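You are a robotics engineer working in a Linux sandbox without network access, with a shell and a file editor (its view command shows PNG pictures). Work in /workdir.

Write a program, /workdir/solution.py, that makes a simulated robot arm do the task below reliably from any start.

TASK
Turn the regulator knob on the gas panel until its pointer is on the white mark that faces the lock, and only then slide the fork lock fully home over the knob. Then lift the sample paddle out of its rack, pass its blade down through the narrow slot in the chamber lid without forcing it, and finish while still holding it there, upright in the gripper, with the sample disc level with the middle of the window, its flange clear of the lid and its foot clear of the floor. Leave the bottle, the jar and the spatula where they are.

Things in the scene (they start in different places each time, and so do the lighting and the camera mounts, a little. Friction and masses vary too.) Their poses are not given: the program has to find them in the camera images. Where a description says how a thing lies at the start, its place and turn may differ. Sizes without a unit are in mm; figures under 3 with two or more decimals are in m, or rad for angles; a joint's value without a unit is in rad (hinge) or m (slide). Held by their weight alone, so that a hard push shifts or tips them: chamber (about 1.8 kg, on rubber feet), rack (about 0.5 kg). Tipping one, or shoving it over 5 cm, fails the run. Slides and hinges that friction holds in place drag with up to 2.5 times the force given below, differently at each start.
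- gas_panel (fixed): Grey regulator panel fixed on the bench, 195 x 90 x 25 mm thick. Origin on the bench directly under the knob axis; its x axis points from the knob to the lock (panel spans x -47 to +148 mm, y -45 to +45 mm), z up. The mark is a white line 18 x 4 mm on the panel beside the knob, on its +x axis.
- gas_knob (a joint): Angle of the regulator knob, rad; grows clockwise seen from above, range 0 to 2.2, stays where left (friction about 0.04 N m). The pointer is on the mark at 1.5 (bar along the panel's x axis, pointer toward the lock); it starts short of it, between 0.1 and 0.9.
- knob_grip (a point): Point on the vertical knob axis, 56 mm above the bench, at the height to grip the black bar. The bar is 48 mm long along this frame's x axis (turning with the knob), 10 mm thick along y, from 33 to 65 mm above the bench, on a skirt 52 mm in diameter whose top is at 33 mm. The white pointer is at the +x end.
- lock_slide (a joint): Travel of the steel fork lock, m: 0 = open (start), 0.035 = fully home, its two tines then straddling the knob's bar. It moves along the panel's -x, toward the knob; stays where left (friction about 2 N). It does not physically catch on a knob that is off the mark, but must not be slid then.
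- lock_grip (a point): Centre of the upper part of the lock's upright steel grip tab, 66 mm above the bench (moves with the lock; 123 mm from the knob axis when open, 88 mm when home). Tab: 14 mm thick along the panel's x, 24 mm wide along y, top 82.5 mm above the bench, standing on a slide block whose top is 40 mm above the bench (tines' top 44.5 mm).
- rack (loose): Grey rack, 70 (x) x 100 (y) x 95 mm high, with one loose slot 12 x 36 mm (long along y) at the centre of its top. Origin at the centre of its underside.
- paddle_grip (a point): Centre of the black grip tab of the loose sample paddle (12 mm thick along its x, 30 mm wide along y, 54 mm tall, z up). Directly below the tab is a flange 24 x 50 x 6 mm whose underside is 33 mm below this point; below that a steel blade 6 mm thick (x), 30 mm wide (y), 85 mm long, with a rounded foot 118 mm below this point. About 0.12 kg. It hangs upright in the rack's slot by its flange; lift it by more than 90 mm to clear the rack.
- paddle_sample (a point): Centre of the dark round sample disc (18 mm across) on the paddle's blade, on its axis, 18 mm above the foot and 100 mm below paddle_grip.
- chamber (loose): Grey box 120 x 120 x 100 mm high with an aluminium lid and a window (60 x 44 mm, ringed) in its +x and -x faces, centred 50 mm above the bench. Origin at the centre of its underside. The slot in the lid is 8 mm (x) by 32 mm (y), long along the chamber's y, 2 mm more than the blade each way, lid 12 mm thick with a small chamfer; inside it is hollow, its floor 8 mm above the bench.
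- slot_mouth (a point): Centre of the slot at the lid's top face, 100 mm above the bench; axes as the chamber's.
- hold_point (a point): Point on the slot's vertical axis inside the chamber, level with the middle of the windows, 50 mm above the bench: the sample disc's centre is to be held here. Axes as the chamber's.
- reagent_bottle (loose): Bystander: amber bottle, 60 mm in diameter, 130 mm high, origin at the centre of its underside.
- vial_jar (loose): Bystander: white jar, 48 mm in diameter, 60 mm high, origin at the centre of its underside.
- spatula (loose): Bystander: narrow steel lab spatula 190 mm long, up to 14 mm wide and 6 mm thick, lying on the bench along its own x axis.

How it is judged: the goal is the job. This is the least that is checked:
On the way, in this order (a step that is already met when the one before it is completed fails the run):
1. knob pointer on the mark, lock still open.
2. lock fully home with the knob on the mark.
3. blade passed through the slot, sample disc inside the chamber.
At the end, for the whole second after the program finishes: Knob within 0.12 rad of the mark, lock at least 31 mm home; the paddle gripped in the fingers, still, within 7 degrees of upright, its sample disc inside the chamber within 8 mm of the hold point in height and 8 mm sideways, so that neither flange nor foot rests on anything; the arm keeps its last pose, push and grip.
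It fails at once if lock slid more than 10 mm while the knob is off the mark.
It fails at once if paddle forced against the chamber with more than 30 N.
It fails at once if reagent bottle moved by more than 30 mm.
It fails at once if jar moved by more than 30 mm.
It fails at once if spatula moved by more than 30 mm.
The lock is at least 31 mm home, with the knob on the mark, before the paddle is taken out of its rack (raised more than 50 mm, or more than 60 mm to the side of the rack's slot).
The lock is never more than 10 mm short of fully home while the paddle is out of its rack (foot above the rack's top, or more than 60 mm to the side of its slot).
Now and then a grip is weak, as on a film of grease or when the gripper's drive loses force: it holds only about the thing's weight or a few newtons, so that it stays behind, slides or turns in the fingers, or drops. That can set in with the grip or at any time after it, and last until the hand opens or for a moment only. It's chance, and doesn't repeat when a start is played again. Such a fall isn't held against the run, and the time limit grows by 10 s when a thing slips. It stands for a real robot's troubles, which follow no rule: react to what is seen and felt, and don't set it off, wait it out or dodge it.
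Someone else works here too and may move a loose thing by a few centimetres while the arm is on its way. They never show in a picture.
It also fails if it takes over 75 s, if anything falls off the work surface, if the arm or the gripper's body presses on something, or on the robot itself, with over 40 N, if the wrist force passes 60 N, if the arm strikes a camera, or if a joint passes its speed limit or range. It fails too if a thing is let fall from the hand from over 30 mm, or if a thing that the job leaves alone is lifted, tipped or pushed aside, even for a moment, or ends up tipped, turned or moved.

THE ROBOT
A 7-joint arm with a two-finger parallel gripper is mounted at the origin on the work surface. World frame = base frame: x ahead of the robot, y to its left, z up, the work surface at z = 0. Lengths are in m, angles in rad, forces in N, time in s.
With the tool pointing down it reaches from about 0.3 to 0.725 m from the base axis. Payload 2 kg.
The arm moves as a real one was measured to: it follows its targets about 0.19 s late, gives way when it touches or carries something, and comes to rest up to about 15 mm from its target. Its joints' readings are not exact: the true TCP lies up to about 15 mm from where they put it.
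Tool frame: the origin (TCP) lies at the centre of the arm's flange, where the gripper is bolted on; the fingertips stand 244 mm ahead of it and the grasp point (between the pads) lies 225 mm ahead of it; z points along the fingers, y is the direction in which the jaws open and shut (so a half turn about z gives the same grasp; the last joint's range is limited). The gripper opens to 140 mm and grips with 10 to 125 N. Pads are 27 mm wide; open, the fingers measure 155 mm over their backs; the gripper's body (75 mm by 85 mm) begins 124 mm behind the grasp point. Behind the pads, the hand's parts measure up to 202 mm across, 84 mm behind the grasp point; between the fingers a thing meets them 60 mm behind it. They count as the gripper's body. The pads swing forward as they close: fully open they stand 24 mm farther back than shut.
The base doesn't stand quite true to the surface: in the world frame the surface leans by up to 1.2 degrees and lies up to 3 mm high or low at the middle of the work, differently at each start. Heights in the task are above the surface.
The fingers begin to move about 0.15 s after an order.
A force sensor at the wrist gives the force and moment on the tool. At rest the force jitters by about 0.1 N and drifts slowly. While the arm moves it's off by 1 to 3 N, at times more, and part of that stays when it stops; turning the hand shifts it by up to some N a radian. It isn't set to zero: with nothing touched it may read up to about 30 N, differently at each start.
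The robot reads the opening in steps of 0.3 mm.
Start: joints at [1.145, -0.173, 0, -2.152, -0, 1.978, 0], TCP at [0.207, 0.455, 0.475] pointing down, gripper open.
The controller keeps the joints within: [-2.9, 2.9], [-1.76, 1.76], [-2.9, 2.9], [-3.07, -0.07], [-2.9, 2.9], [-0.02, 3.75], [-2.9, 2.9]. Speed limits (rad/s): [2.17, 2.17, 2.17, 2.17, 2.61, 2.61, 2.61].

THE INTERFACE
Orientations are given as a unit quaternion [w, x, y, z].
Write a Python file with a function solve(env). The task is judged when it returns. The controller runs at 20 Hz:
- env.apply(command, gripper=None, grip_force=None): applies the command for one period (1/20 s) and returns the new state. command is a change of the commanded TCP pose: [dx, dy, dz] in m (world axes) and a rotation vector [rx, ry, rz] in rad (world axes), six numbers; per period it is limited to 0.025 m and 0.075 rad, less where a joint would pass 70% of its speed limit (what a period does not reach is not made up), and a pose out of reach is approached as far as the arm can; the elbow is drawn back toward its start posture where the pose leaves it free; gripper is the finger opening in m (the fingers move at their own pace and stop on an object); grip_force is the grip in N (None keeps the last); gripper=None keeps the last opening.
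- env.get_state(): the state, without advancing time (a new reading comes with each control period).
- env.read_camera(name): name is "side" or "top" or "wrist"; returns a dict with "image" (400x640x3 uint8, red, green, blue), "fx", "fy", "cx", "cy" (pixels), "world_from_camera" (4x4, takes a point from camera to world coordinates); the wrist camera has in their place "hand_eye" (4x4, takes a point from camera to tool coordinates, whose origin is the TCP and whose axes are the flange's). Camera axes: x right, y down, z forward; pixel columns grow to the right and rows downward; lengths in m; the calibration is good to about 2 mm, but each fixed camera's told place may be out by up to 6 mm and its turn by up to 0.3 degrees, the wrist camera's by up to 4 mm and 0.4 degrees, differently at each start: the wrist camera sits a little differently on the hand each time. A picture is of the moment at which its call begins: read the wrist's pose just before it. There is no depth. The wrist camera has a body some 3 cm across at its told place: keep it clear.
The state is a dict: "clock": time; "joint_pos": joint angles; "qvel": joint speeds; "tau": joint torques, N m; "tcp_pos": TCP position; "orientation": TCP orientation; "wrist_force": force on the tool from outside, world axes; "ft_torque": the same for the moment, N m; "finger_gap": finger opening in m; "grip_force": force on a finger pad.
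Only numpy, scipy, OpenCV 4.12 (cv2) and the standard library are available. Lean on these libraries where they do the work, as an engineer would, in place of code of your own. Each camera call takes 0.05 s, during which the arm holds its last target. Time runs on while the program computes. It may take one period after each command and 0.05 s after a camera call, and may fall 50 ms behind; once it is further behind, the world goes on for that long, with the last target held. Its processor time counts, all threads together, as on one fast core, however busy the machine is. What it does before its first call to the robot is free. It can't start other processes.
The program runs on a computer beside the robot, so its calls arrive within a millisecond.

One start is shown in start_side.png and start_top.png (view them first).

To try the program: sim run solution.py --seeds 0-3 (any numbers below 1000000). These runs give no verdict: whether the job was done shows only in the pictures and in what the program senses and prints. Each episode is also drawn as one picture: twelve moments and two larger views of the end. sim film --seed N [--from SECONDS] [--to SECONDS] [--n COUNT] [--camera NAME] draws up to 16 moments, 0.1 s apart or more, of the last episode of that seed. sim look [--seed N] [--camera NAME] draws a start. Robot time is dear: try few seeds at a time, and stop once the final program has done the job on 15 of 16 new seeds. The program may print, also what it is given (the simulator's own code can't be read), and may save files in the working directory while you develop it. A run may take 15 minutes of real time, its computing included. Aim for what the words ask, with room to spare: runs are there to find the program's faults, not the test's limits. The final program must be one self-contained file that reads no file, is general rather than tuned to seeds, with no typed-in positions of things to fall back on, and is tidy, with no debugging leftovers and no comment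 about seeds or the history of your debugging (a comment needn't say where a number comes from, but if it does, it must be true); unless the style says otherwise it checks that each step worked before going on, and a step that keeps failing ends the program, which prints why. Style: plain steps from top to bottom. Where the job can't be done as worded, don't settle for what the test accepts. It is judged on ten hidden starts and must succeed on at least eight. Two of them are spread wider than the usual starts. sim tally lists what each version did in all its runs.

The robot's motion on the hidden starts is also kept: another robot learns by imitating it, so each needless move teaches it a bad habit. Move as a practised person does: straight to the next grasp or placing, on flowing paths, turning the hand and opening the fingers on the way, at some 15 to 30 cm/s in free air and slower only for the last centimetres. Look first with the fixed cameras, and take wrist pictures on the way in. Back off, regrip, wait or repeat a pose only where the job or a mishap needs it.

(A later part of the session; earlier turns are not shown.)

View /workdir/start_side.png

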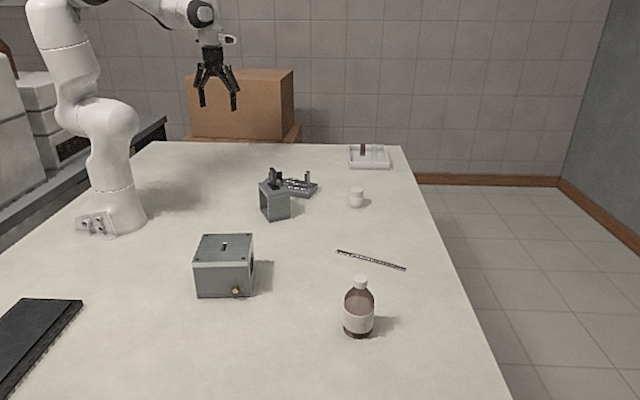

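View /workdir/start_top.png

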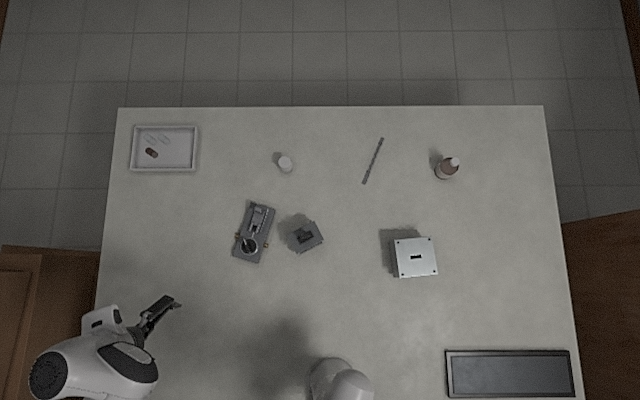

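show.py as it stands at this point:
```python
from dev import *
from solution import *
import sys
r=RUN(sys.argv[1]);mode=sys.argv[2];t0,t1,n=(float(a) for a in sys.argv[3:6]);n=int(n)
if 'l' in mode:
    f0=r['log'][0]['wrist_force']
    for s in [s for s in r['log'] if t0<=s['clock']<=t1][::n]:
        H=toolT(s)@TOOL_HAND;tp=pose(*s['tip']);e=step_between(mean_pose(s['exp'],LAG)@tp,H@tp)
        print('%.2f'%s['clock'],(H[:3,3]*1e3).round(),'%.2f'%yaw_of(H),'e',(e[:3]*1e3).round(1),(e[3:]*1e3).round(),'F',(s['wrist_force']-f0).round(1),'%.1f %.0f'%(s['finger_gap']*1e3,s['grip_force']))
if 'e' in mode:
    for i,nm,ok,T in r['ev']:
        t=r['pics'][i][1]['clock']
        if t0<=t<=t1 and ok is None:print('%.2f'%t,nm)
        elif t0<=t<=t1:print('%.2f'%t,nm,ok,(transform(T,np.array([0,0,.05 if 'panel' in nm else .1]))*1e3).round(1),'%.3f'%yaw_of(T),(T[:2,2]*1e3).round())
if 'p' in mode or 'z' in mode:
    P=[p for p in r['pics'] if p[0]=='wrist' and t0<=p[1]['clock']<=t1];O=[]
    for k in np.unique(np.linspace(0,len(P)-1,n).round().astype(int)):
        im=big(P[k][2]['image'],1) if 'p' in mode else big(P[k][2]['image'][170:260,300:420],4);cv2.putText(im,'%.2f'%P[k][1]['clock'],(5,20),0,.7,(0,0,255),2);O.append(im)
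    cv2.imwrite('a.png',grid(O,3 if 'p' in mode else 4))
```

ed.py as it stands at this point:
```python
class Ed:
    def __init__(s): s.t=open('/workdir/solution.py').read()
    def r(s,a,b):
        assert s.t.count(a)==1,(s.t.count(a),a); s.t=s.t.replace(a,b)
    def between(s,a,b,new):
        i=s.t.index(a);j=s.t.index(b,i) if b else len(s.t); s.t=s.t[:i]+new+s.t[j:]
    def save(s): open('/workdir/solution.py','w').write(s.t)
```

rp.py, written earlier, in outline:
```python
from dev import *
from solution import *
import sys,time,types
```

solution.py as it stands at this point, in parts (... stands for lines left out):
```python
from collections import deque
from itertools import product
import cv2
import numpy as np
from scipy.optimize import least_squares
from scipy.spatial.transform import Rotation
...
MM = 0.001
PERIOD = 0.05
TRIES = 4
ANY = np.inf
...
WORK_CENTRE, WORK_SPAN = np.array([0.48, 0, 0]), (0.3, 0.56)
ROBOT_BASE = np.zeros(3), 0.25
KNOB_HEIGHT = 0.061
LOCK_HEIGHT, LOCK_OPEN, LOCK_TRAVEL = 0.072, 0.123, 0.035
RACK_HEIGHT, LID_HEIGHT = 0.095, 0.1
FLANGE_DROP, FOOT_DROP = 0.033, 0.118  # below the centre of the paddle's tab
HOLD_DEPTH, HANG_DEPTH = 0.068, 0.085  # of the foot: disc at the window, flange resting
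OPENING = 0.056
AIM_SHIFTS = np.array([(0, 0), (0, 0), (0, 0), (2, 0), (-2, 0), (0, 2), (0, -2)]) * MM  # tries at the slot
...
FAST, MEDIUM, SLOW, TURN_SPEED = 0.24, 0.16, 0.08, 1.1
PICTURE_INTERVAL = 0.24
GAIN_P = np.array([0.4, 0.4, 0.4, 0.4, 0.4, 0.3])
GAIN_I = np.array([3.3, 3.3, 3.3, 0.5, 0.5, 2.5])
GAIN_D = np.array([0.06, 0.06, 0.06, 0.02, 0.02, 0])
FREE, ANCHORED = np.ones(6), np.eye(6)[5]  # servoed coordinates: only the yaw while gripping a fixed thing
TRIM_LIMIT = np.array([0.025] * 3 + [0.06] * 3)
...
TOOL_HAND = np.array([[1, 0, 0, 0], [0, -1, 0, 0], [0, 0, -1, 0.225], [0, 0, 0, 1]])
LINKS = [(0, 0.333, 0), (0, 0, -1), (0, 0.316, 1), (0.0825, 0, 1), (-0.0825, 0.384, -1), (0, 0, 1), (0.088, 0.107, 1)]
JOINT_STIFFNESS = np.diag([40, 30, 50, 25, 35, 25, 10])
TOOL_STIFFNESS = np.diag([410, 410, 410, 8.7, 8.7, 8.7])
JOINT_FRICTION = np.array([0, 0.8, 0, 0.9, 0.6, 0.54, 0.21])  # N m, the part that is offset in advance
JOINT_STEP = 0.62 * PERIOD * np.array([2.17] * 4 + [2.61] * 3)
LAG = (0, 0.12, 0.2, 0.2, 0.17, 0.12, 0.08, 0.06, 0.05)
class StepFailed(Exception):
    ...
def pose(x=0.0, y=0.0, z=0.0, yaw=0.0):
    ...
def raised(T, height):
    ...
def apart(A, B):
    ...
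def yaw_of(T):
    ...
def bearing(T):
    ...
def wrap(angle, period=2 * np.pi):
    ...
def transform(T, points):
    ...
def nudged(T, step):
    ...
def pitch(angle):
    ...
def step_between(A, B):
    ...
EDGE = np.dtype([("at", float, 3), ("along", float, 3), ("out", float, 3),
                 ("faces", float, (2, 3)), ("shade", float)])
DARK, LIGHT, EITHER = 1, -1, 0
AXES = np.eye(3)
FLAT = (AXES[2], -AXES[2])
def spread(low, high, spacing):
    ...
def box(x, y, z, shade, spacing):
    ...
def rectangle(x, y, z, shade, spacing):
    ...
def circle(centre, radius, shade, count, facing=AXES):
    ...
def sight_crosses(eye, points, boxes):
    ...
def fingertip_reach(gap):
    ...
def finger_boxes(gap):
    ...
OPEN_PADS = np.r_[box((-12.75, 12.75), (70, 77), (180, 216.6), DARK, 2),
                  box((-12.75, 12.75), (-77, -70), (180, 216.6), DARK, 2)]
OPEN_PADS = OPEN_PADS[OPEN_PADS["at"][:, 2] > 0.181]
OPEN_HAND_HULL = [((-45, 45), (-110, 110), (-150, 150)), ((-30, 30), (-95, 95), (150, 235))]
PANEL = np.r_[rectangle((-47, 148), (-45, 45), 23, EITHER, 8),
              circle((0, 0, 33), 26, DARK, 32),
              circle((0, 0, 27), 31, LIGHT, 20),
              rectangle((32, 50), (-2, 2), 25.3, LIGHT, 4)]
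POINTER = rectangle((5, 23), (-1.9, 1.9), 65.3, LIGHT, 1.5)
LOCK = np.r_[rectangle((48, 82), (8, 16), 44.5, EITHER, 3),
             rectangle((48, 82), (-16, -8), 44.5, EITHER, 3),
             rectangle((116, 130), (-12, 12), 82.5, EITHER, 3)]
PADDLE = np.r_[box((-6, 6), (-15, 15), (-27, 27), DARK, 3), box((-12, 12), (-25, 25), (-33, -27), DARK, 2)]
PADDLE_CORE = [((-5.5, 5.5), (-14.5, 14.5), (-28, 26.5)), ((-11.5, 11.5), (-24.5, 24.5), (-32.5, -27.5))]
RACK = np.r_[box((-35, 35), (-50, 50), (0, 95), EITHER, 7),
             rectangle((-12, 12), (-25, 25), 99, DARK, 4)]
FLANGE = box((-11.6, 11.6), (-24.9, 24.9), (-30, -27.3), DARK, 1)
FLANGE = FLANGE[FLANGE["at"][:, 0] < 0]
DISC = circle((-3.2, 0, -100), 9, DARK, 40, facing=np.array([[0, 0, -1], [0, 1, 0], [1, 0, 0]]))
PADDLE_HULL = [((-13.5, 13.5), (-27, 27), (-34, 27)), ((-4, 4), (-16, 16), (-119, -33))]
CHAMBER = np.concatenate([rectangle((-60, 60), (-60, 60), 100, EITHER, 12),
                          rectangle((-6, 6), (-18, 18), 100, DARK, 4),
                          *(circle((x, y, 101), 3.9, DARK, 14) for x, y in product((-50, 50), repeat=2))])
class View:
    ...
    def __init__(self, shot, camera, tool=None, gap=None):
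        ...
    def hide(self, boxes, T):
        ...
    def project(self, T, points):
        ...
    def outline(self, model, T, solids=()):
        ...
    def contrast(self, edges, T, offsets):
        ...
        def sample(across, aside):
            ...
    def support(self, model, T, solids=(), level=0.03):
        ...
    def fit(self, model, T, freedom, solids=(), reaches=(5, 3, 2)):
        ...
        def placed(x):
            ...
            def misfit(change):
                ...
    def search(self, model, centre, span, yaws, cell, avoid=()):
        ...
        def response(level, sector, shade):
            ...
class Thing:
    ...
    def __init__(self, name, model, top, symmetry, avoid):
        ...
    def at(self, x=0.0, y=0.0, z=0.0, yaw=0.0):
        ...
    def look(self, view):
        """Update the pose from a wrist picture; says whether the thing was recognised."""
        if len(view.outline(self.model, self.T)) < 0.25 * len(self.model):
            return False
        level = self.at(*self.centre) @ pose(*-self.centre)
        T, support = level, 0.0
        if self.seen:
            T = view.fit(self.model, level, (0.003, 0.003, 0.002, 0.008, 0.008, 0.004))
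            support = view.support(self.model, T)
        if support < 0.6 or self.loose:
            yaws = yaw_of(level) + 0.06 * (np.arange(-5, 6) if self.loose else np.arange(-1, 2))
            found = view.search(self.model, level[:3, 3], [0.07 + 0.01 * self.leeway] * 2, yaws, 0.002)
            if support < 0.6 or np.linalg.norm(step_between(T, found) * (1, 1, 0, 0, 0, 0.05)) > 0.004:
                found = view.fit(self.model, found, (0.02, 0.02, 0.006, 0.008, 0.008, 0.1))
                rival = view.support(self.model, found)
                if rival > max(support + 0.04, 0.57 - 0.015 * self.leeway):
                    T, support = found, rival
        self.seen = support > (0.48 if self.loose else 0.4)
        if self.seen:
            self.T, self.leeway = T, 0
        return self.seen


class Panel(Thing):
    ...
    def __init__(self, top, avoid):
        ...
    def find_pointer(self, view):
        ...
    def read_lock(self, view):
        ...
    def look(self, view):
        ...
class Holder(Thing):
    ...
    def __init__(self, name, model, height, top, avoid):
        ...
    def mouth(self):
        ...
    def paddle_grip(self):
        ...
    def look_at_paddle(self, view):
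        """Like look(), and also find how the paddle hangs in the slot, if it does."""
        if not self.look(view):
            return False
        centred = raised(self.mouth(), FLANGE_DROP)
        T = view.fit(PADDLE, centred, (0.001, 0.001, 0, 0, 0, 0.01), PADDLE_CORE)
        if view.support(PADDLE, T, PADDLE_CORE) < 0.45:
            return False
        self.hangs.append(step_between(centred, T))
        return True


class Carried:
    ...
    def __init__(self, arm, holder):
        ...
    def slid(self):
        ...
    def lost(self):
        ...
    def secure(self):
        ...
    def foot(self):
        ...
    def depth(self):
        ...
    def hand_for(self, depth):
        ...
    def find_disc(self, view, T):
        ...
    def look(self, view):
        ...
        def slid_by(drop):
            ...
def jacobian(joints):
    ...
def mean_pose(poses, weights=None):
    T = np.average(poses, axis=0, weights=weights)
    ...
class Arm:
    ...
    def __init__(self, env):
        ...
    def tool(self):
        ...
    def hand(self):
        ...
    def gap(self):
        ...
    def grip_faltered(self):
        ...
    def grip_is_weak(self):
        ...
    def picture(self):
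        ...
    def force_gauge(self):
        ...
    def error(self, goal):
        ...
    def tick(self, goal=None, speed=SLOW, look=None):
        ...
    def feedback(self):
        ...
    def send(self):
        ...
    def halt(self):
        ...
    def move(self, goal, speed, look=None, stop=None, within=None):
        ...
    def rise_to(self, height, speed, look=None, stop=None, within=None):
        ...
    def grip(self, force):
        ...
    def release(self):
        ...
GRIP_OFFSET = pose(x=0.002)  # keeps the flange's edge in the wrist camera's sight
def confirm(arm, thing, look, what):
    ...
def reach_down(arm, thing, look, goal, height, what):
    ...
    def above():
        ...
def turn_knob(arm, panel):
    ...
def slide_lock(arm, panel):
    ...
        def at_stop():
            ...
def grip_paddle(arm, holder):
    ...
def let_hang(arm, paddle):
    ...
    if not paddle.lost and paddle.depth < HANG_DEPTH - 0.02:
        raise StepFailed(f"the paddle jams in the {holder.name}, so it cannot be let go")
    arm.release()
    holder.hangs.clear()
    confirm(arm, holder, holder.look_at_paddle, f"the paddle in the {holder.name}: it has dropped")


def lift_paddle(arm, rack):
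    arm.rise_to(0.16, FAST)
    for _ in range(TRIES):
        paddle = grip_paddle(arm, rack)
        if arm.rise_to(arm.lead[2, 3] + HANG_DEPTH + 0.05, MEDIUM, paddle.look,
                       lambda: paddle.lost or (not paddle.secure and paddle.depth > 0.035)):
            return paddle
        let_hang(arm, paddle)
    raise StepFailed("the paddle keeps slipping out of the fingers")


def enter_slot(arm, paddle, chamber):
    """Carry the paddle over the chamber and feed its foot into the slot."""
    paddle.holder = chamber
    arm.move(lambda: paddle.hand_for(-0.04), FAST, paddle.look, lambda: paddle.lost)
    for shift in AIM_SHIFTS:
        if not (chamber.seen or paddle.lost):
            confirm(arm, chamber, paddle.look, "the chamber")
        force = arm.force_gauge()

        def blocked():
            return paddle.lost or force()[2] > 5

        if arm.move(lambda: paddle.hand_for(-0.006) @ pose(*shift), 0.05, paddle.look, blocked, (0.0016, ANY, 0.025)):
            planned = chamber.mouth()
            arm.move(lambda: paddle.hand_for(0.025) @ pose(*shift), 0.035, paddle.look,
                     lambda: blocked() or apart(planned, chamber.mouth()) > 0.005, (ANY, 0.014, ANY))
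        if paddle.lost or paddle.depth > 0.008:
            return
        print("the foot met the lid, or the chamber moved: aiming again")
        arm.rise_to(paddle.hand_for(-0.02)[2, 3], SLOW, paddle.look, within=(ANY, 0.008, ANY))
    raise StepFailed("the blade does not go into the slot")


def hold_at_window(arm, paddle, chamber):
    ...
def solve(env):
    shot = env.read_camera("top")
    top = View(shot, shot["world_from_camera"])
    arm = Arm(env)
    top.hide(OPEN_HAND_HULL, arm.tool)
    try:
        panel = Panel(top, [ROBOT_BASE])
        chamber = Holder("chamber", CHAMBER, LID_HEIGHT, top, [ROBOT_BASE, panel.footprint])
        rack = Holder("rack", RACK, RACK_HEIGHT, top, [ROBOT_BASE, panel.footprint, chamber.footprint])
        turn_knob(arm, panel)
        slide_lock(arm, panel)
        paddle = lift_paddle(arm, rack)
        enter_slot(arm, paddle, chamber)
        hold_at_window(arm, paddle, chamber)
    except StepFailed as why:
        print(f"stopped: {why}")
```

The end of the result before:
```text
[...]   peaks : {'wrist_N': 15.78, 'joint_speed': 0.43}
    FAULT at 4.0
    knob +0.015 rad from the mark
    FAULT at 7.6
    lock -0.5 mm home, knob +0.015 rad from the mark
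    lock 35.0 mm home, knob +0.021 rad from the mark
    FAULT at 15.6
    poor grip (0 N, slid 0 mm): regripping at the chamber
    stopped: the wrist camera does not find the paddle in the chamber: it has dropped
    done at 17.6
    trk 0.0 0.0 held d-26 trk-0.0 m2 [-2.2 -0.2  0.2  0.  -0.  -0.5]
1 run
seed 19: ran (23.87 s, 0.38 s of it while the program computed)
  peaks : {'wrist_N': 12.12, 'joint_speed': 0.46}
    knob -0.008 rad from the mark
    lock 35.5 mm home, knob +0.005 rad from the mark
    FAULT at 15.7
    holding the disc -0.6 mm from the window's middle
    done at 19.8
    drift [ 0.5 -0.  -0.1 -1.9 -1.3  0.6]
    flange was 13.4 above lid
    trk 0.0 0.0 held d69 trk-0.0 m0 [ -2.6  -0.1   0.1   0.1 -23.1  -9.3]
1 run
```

```bash
cd /workdir; python3 show.py 14 le 14.8 17.5 2 | cut -c1-130; python3 show.py 19 l 15.6 16.6 1 | cut -c1-130;  python3 show.py 19 e 11 21 1 | cut -c1-100; python3 show.py 14 p 15.4 20 6
```

View /workdir/a.png

```text
14.82 [ 454. -202.  134.] -0.61 e [-0.8  0.5 -1.9] [-2.  7. -6.] F [ 0.1  0.1 -0.9] 55.9 0
14.93 [ 453. -202.  132.] -0.60 e [-0.7  0.5 -1.7] [-2.  8. -5.] F [-0.3  0.  -0.3] 55.9 0
15.03 [ 454. -202.  132.] -0.60 e [-0.4  0.6 -0.9] [-2.  7. -4.] F [-0.2 -0.1  0.3] 55.9 0
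15.12 [ 454. -202.  132.] -0.60 e [-0.3  0.5 -0.5] [-3.  7. -3.] F [ 0.3 -0.1 -0.5] 33.8 0
15.22 [ 454. -202.  132.] -0.60 e [ 0.1  0.6 -0.3] [-3.  6. -2.] F [-0.1  0.5  1.1] 28.4 59
15.38 [ 454. -202.  132.] -0.60 e [-0.6  0.1 -0.2] [-3.  6. -1.] F [ 0.1  0.1 -0.4] 28.4 59
15.47 [ 454. -202.  132.] -0.60 e [-0.6  0.1 -1.9] [-4.  6. -1.] F [-0.4  0.2 -1.9] 28.4 59
15.62 [ 455. -202.  138.] -0.60 e [-0.8  0.  -5.7] [-2. 10. -1.] F [-0.   0.5 -3. ] 28.4 59
15.72 [ 455. -202.  148.] -0.60 e [-0.1  0.2 -7. ] [ 0. 12. -1.] F [-1.5  0.  -4.1] 28.4 59
15.88 [ 458. -202.  174.] -0.60 e [ 3.   0.3 -2.7] [ 3.  8. -1.] F [-0.   0.8 -1. ] 31.9 0
15.97 [ 459. -203.  194.] -0.60 e [4.9 0.1 0.9] [ 3.  1. -1.] F [-0.5  1.3 -0.8] 31.9 0
16.12 [ 455. -202.  221.] -0.60 e [0.9 0.8 3.7] [ 4.  2. -0.] F [-1.8 -1.   0.6] 31.9 0
16.23 [ 454. -202.  236.] -0.60 e [0.  0.5 3.8] [ 4. -1. -1.] F [-0.8  0.2 -0.6] 31.9 0
16.38 [ 456. -199.  258.] -0.59 e [-0.3 -0.9  5. ] [ 2. -3. -3.] F [-0.2  0.5  0.2] 9.8 0
16.48 [ 461. -192.  267.] -0.56 e [ -7.1 -16.9   3.5] [ -2.  -6. -41.] F [-1.1 -2.3  0.6] 0.0 0
16.57 [ 468. -177.  268.] -0.53 e [ 0.5 -2.5  5.3] [-4. -8. -3.] F [0.3 2.  0.2] 0.0 0
16.68 [ 472. -166.  267.] -0.50 e [3.9 8.8 3.7] [-6. -4. 21.] F [ 1.3  2.9 -0.9] 22.4 0
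16.77 [ 472. -166.  265.] -0.50 e [3.1 8.9 1.6] [-5.  0. 24.] F [0.3 0.9 0.2] 47.4 0
16.93 [ 470. -171.  264.] -0.51 e [1.  4.1 0.4] [-4.  2. 14.] F [ 0.1 -0.7  0.4] 55.9 0
17.12 [ 469. -172.  263.] -0.51 e [0.9 3.8 0.3] [-2.  2. 12.] F [-0.1  0.2  0. ] 55.9 0
17.32 [ 469. -172.  263.] -0.51 e [0.7 3.3 0.3] [-2.  2. 10.] F [-0.1  0.3 -0.5] 55.9 0
15.28 rack True [ 453.5 -201.6  104.5] -0.595 [-10.   9.]
15.28 held d85 trk0.0 m0 [-2.3 -0.1  0.2 -0.   0.  -0.1]
15.53 rack True [ 453.7 -201.7  104.6] -0.594 [-9.  8.]
15.53 held d85 trk-0.0 m0 [-2.4 -0.2  0.2  0.  -0.  -0.2]
15.78 rack True [ 454.1 -202.7  104.7] -0.593 [-6.  7.]
15.78 held d62 trk-0.0 m0 [-2.2 -0.2  0.2  0.  -0.  -0.5]
16.02 rack True [ 453.5 -203.5  104.2] -0.594 [-10.  12.]
16.02 held d14 trk-0.0 m1 [-2.2 -0.2  0.2  0.  -0.  -0.5]
16.27 chamber False [600.7  75.2 100. ] 0.200 [0. 0.]
16.27 held d-26 trk-0.0 m2 [-2.2 -0.2  0.2  0.  -0.  -0.5]
16.82 chamber False [600.7  75.2 100. ] 0.200 [0. 0.]
16.93 chamber False [600.7  75.2 100. ] 0.200 [0. 0.]
17.02 chamber False [600.7  75.2 100. ] 0.200 [0. 0.]
17.12 chamber False [600.7  75.2 100. ] 0.200 [0. 0.]
17.23 chamber False [600.7  75.2 100. ] 0.200 [0. 0.]
17.32 chamber False [600.7  75.2 100. ] 0.200 [0. 0.]
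17.43 chamber False [600.7  75.2 100. ] 0.200 [0. 0.]
15.68 [ 519. -244.  252.] 0.22 e [-0.1 -1.1  2.7] [ 6.  0. -0.] F [ 1.1 -0.   0.3] 28.4 59
15.72 [ 520. -241.  257.] 0.22 e [ 0.3 -2.4  3.4] [ 6. -2.  0.] F [ 0.9 -2.  -0.1] 28.4 59
15.78 [ 522. -236.  260.] 0.22 e [ 0.8 -3.9  3.4] [ 6. -4. -1.] F [ 0.7 -3.  -1.2] 28.4 59
15.82 [ 524. -229.  262.] 0.21 e [ 1.7 -4.7  2.7] [ 6. -7. -3.] F [ 1.  -1.8  0.2] 28.4 59
15.93 [ 530. -207.  263.] 0.19 e [ 2.6 -2.7  1.1] [ 6. -6. -3.] F [ 0.2 -1.3 -1.2] 28.4 59
15.97 [ 532. -196.  262.] 0.19 e [ 2.5 -1.4  0.2] [ 6. -3.  0.] F [ 0.5 -2.2 -1.6] 28.4 59
16.02 [ 535. -184.  261.] 0.18 e [ 2.1 -0.7 -0.6] [ 6. -1.  1.] F [ 2.1 -0.  -3.5] 28.4 59
16.07 [ 537. -171.  261.] 0.17 e [ 1.7  0.  -1.1] [7. 1. 1.] F [ 1.2  1.9 -3.1] 28.4 59
16.18 [ 543. -144.  260.] 0.15 e [ 1.8  3.3 -1. ] [7. 3. 2.] F [ 1.7  0.8 -3.4] 28.4 59
16.23 [ 545. -133.  260.] 0.15 e [ 1.6  3.9 -0.7] [6. 3. 5.] F [ 1.4  0.6 -3.5] 28.4 59
16.27 [ 548. -121.  261.] 0.14 e [ 1.1  3.4 -0.4] [6. 3. 4.] F [-1.3 -0.7 -2.3] 28.4 59
16.32 [ 550. -110.  261.] 0.13 e [ 0.3  2.5 -0.2] [6. 3. 3.] F [-0.1  0.  -2.1] 28.4 59
16.43 [554. -86. 261.] 0.10 e [-1.5  3.6 -0.1] [6. 4. 2.] F [ 0.  -0.3 -1.2] 28.4 59
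16.48 [556. -75. 261.] 0.10 e [-2.9  3.5 -0.1] [6. 4. 4.] F [ 0.4 -1.  -1.8] 28.4 59
16.52 [558. -64. 261.] 0.09 e [-3.8  2.5  0.2] [5. 3. 3.] F [ 1.4 -1.8 -2.1] 28.4 59
16.57 [562. -53. 262.] 0.07 e [-3.5  1.5  0.7] [5. 0. 3.] F [ 1.5 -1.3 -0.6] 28.4 59
11.18 rack False [ 518.3 -230.4  100. ] 0.226 [0. 0.]
11.43 rack False [ 518.3 -230.4  100. ] 0.226 [0. 0.]
11.68 rack False [ 518.3 -230.4  100. ] 0.226 [0. 0.]
11.93 rack False [ 518.3 -230.4  100. ] 0.226 [0. 0.]
12.18 rack True [ 519.5 -250.4   98.8] 0.233 [-11.   4.]
12.43 rack True [ 517.3 -249.1  102.7] 0.214 [-12.   4.]
12.68 rack True [ 516.9 -249.4  102.5] 0.218 [-9. -0.]
12.93 rack True [ 516.  -250.   101.3] 0.222 [-12.  -3.]
13.18 rack True [ 515.8 -250.2  100.4] 0.223 [-12.   2.]
13.43 rack True [ 515.9 -249.4  100.4] 0.226 [-12.   3.]
13.68 rack True [ 515.9 -249.   100.4] 0.227 [-13.   2.]
13.93 rack True [ 516.  -248.2  100.6] 0.228 [-12.   3.]
14.57 rack True [ 519.8 -248.9   86. ] 0.228 [0. 8.]
14.57 held d70 trk0.0 m0 [-2.1 -0.3  0.1  0.  -0.   1.4]
14.82 rack True [ 520.1 -249.    84.7] 0.228 [1. 7.]
14.82 held d69 trk0.0 m0 [-2.1 -0.5  0.1  0.   0.   1.5]
15.07 rack True [ 520.  -249.6   84. ] 0.229 [-2.  6.]
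15.07 held d45 trk0.0 m0 [-1.5 -0.5  0.1 -0.   0.   0.5]
15.32 rack True [ 519.8 -250.8   83.4] 0.228 [1. 6.]
15.32 held d-1 trk-0.0 m0 [ -1.8  -0.6   0.1  -0.  -20.7  -0.1]
15.57 chamber False [578.1  11.8 100. ] 0.027 [0. 0.]
15.57 held d-20 trk-0.0 m0 [ -1.8  -0.6   0.1  -0.2 -21.6  -0.5]
15.82 chamber False [578.1  11.8 100. ] 0.027 [0. 0.]
15.82 held d-44 trk-0.0 m0 [ -1.8  -0.6   0.1  -0.3 -20.6  -0.6]
16.07 chamber True [581.   -6.8 103.8] 0.022 [-1.  0.]
16.07 held d-39 trk-0.0 m0 [ -2.5  -0.2   0.1  -0.1 -20.3  -3. ]
16.32 chamber True [581.4  -6.2 103.9] 0.023 [-0.  2.]
16.32 held d-39 trk-0.0 m0 [ -2.6  -0.1   0.1  -0.  -21.9  -4.3]
16.57 chamber True [582.   -5.3 103.7] 0.023 [0. 1.]
16.57 held d-40 trk-0.0 m0 [ -2.5  -0.    0.1   0.  -21.6  -5.4]
16.82 chamber True [582.5  -4.3 103.7] 0.025 [-1.  2.]
16.82 held d-37 trk-0.0 m0 [ -2.6  -0.    0.1   0.1 -23.4  -6.4]
17.07 chamber True [583.   -4.7 103.8] 0.026 [-2.  1.]
17.07 held d-26 trk-0.0 m0 [ -2.6  -0.    0.1   0.1 -23.7  -6.8]
17.32 chamber True [582.5  -4.3 103.9] 0.027 [-3.  2.]
17.32 held d-13 trk-0.0 m0 [ -2.6  -0.    0.1   0.1 -23.5  -7.4]
17.57 chamber True [582.5  -3.9 104. ] 0.028 [-2.  1.]
17.57 held d-6 trk-0.0 m0 [ -2.6  -0.    0.1   0.1 -23.5  -8. ]
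17.82 chamber True [582.3  -4.  104.5] 0.029 [-2.  1.]
17.82 held d-5 trk-0.0 m0 [ -2.6  -0.    0.1   0.1 -23.3  -8.3]
18.07 chamber True [582.3  -3.9 104.2] 0.029 [-2.  1.]
18.07 held d-5 trk-0.0 m0 [ -2.6  -0.    0.1   0.1 -23.4  -8.8]
18.32 chamber True [582.1  -3.7 103.6] 0.030 [-3.  2.]
18.32 held d3 trk-0.0 m0 [ -2.6  -0.    0.1   0.1 -23.1  -9. ]
18.57 chamber True [582.1  -3.4 103.3] 0.031 [-2.  2.]
18.57 held d12 trk-0.0 m0 [ -2.6  -0.    0.1   0.1 -23.1  -9.2]
18.82 chamber True [582.   -3.2 103.5] 0.031 [-1.  1.]
18.82 held d21 trk-0.0 m0 [ -2.6  -0.    0.1   0.1 -23.1  -9.4]
19.07 chamber True [581.9  -2.9 103.2] 0.031 [-2.  1.]
19.07 held d30 trk-0.0 m0 [ -2.6  -0.    0.1   0.1 -23.1  -9.6]
19.32 chamber True [581.7  -2.4 102.8] 0.031 [-1.  1.]
19.32 held d44 trk-0.0 m0 [ -2.6  -0.    0.1   0.1 -23.1  -9.2]
19.57 chamber True [581.6  -2.  102.7] 0.032 [-1.  1.]
19.57 held d59 trk-0.0 m0 [ -2.6  -0.1   0.1   0.1 -23.1  -9.3]
19.82 chamber True [581.5  -1.8 103.2] 0.032 [-0.  0.]
19.82 held d69 trk-0.0 m0 [ -2.6  -0.1   0.1   0.1 -23.1  -9.3]
```

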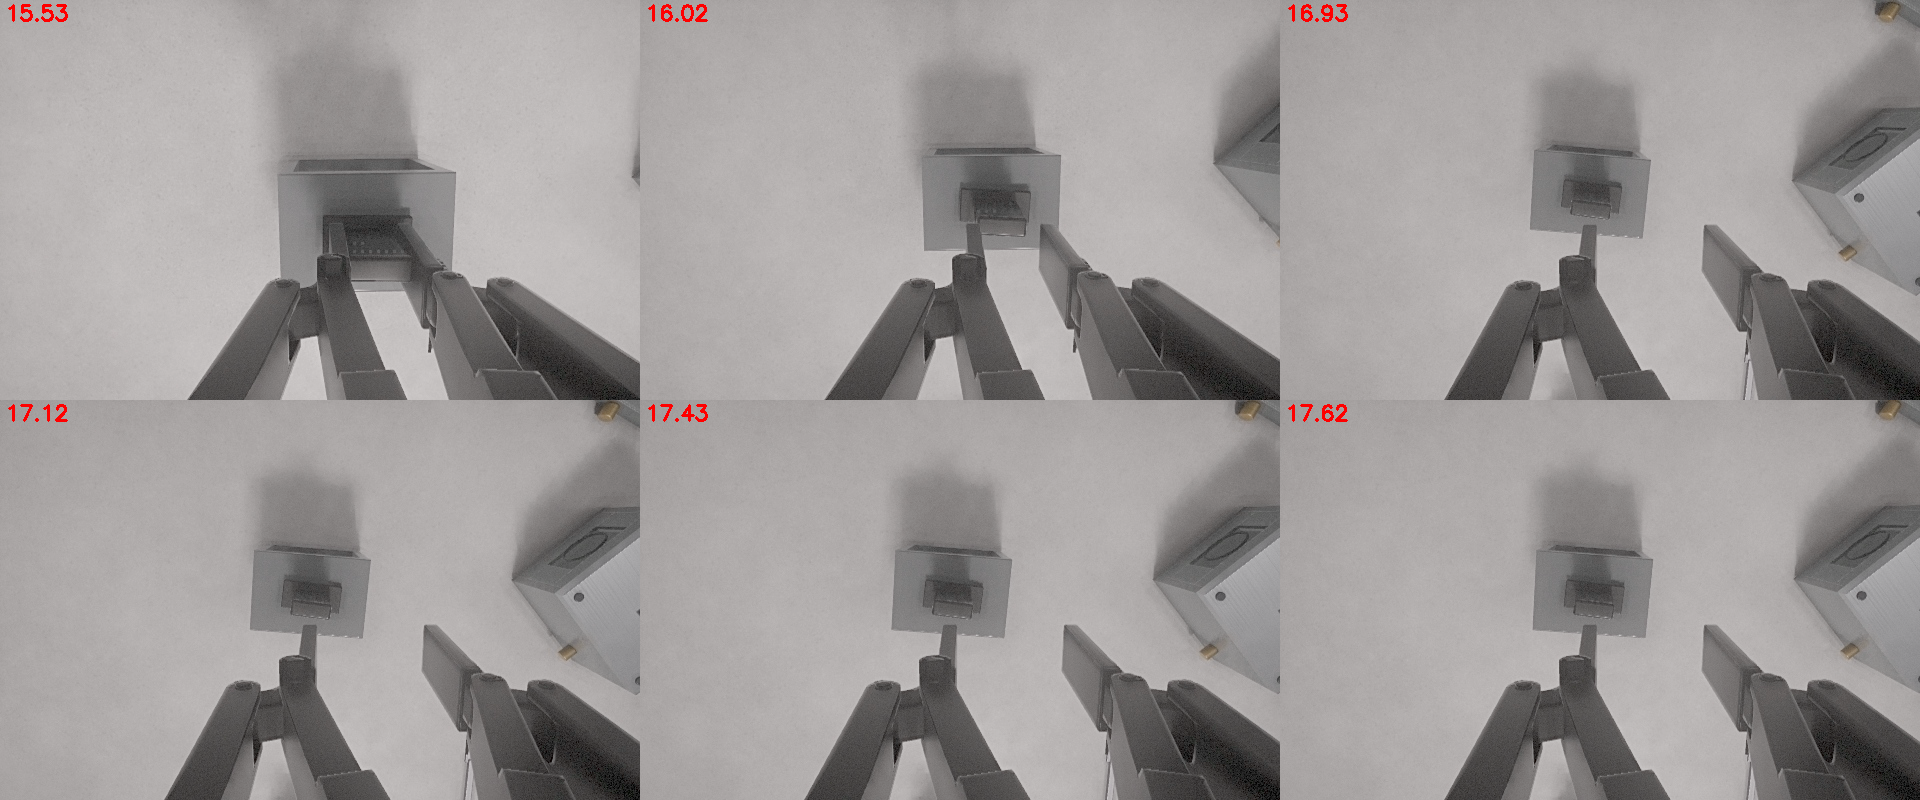

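```bash
cd /workdir; export OMP_NUM_THREADS=1 OPENBLAS_NUM_THREADS=1; python3 - <<'E'
from ed import Ed
e=Ed()
e.between("def lift_paddle","    for shift in AIM",'''def fetch_paddle(arm, rack, chamber):
    """Lift the paddle out of its rack and carry it over the chamber."""
    arm.rise_to(0.16, FAST)
    for _ in range(TRIES):
        paddle = grip_paddle(arm, rack)
        if arm.rise_to(arm.lead[2, 3] + HANG_DEPTH + 0.05, MEDIUM, paddle.look,
                       lambda: paddle.lost or (not paddle.secure and paddle.depth > 0.035)):
            paddle.holder = chamber
            if arm.move(lambda: paddle.hand_for(-0.04), FAST, paddle.look, lambda: paddle.lost):
                return paddle
            paddle.holder = rack
        let_hang(arm, paddle)
    raise StepFailed("the paddle keeps slipping out of the fingers")


def enter_slot(arm, paddle, chamber):
    """Feed the foot into the slot. A paddle lost here may hang in it, so the next step looks."""
''')
e.r("lift_paddle(arm, rack)","fetch_paddle(arm, rack, chamber)")
e.r("(0.001, 0.001, 0, 0, 0, 0.01), PADDLE_CORE)","(0.002, 0.002, 0, 0, 0, 0.05), PADDLE_CORE, (7, 4, 2))")
e.r('''            support = view.support(self.model, T)
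''','''            if abs(T[2, 3] - level[2, 3]) > 0.005:  # things stay on the bench
                T = view.fit(self.model, level, (0.003, 0.003, 0.0005, 0.008, 0.008, 0.004))
            support = view.support(self.model, T)
''')
e.save()
E
cat > t6.py <<'E'
from rp import *
from multiprocessing import Pool
TR={12:15.2,13:15.4,15:15.9,16:15.2,17:16.3,18:15.5,19:13.4,2:0,3:0,6:0,7:0,8:0,9:0,10:0,11:0,14:0}
FL=rectangle((-12,12),(-25,25),99,DARK,4);B=box((-35,35),(-50,50),(0,95),EITHER,14)
V=[RACK,np.r_[rectangle((-35,35),(-50,50),95,EITHER,5),B[B['at'][:,2]<.09],FL],np.r_[rectangle((-35,35),(-50,50),95,EITHER,4),B[B['at'][:,2]<.09],rectangle((-12,12),(-25,25),100,DARK,5)]]
def f(sd):
    r=RUN(sd);w=r['pics'][0][2];top=View(w,w['world_from_camera']);av=[(np.array([.2,.55,0]),.12)]
    p=Panel(top,av);c=Holder('c',CHAMBER,.1,top,av+[p.footprint]);o='';I=[]
    for i,nm,ok,T in r['ev']:
        if nm=='rack':
            if r['pics'][i][1]['finger_gap']>.04:old=transform(T,np.array([0,0,.095]))[2];n=len(I)
            I.append(i)
    for m in V:
        k=Holder('r',m,.095,top,av+[p.footprint,c.footprint]);Z=[];S=[]
        for i in I:
            _,s,w=r['pics'][i];v=View(w,toolT(s)@r['he'],toolT(s),s['finger_gap'])
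            if s['finger_gap']<.04:v.hide(PADDLE_HULL,v.tool@TOOL_HAND@pose(x=-.002))
            ok=k.look(v);Z.append(k.mouth()[2,3]*1e3 if ok else np.nan);S.append((v.support(m,k.T),v.support(PADDLE,k.paddle_grip(),PADDLE_CORE)))
        o+='%d %s | %s sup %s flange %.1f\n'%(sd,' '.join('%.0f'%z for z in Z[max(0,n-7):n+1]),' '.join('%.0f'%z for z in Z[n+1:]),np.min(S[n-3:n+1],0).round(2),TR[sd] and TR[sd]-Z[n]+old*1e3)
    return o
with Pool(4) as p: print(''.join(p.map(f,TR)))
E
python3 t6.py
```

```text
12 102 102 102 102 102 102 102 102 | 102 102 102 103 sup [0.71 0.59] flange 15.1
12 105 106 105 104 104 104 104 104 | 102 101 101 102 sup [0.74 0.62] flange 13.7
12 106 106 105 104 104 105 105 104 | 102 101 101 102 sup [0.75 0.61] flange 13.7
13 100 100 100 100 100 100 100 100 | 100 100 100 100 sup [0.75 0.77] flange 15.4
13 103 102 102 102 101 101 101 100 | 100 100 100 100 sup [0.77 0.77] flange 15.3
13 103 102 103 102 101 102 101 101 | 100 100 100 100 sup [0.77 0.77] flange 14.6
15 93 92 91 91 91 90 90 91 | 92 92 93 94 sup [0.74 0.61] flange 15.9
15 98 97 97 95 93 92 92 92 | 92 92 93 94 sup [0.79 0.6 ] flange 15.5
15 99 98 97 95 93 92 92 91 | 92 92 93 94 sup [0.81 0.59] flange 15.7
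16 93 102 103 102 102 102 102 102 | 102 102 101 102 sup [0.67 0.72] flange 15.2
16 88 102 103 103 102 103 103 102 | 102 102 102 102 sup [0.74 0.72] flange 15.2
16 102 103 102 103 102 103 102 102 | 102 101 102 102 sup [0.74 0.72] flange 15.3
17 97 97 95 95 95 95 95 95 | 95 95 95 95 sup [0.78 0.71] flange 16.3
17 99 98 97 96 95 95 95 95 | 95 95 95 95 sup [0.81 0.71] flange 16.1
17 99 98 97 96 95 95 95 95 | 95 95 95 95 sup [0.82 0.71] flange 16.3
18 91 99 99 98 98 98 98 98 | 99 99 99 101 sup [0.65 0.57] flange 15.5
18 102 102 100 98 98 99 98 98 | 98 98 99 99 sup [0.7  0.59] flange 15.3
18 102 102 100 98 98 98 98 98 | 98 98 99 99 sup [0.71 0.59] flange 15.5
19 94 98 98 96 96 95 95 96 | 96 96 97 99 sup [0.71 0.68] flange 13.4
19 95 98 99 98 96 96 96 96 | 95 96 97 98 sup [0.76 0.68] flange 13.0
19 95 98 99 98 96 96 97 96 | 96 96 97 98 sup [0.77 0.68] flange 13.1
2 99 99 98 98 98 98 98 98 | 99 99 99 100 sup [0.75 0.77] flange 0.0
2 100 100 100 100 100 100 100 100 | 99 99 99 99 sup [0.77 0.74] flange 0.0
2 99 98 98 99 99 99 99 99 | 98 98 99 99 sup [0.77 0.77] flange 0.0
3 96 94 94 93 93 94 94 94 | 95 95 95 94 sup [0.69 0.54] flange 0.0
3 97 97 96 96 96 95 95 95 | 94 94 94 95 sup [0.69 0.58] flange 0.0
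3 97 96 96 96 96 96 95 95 | 94 94 95 95 sup [0.71 0.57] flange 0.0
6 104 104 102 102 102 102 102 102 |  sup [0.64 0.63] flange 0.0
6 105 104 103 102 102 102 102 102 |  sup [0.72 0.64] flange 0.0
6 105 104 102 102 102 102 102 102 |  sup [0.73 0.64] flange 0.0
7 nan 95 94 98 98 98 98 99 |  sup [0.65 0.6 ] flange 0.0
7 nan 92 99 100 100 100 100 100 |  sup [0.69 0.61] flange 0.0
7 96 96 99 100 101 100 100 100 |  sup [0.71 0.6 ] flange 0.0
8 98 98 99 100 100 100 100 100 | 100 100 101 100 sup [0.69 0.77] flange 0.0
8 105 106 104 102 101 100 100 100 | 100 100 101 101 sup [0.74 0.76] flange 0.0
8 100 101 101 101 100 100 100 100 | 100 100 101 101 sup [0.75 0.77] flange 0.0
9 104 106 106 106 106 105 106 106 | 106 106 106 106 sup [0.63 0.7 ] flange 0.0
9 107 108 107 107 106 105 105 105 | 105 105 105 106 sup [0.69 0.71] flange 0.0
9 107 108 107 107 106 105 105 105 | 105 105 105 106 sup [0.7  0.71] flange 0.0
10 103 103 103 102 101 101 101 102 | 102 102 nan nan sup [0.56 0.48] flange 0.0
10 105 104 104 102 101 101 101 101 | 102 102 102 102 sup [0.62 0.62] flange 0.0
10 105 104 104 102 101 101 101 101 | 102 102 102 102 sup [0.66 0.62] flange 0.0
11 99 99 97 98 98 98 98 98 | 98 99 99 100 sup [0.67 0.  ] flange 0.0
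11 99 99 97 97 98 98 98 98 | 98 98 99 99 sup [0.65 0.  ] flange 0.0
11 99 99 97 97 98 98 98 98 | 98 99 100 99 sup [0.72 0.  ] flange 0.0
14 96 99 101 100 99 99 99 99 | 100 100 100 99 sup [0.68 0.58] flange 0.0
14 nan 102 102 101 100 100 100 100 | 99 99 100 100 sup [0.75 0.63] flange 0.0
14 nan 103 102 101 101 100 100 100 | 99 99 100 100 sup [0.72 0.63] flange 0.0
```

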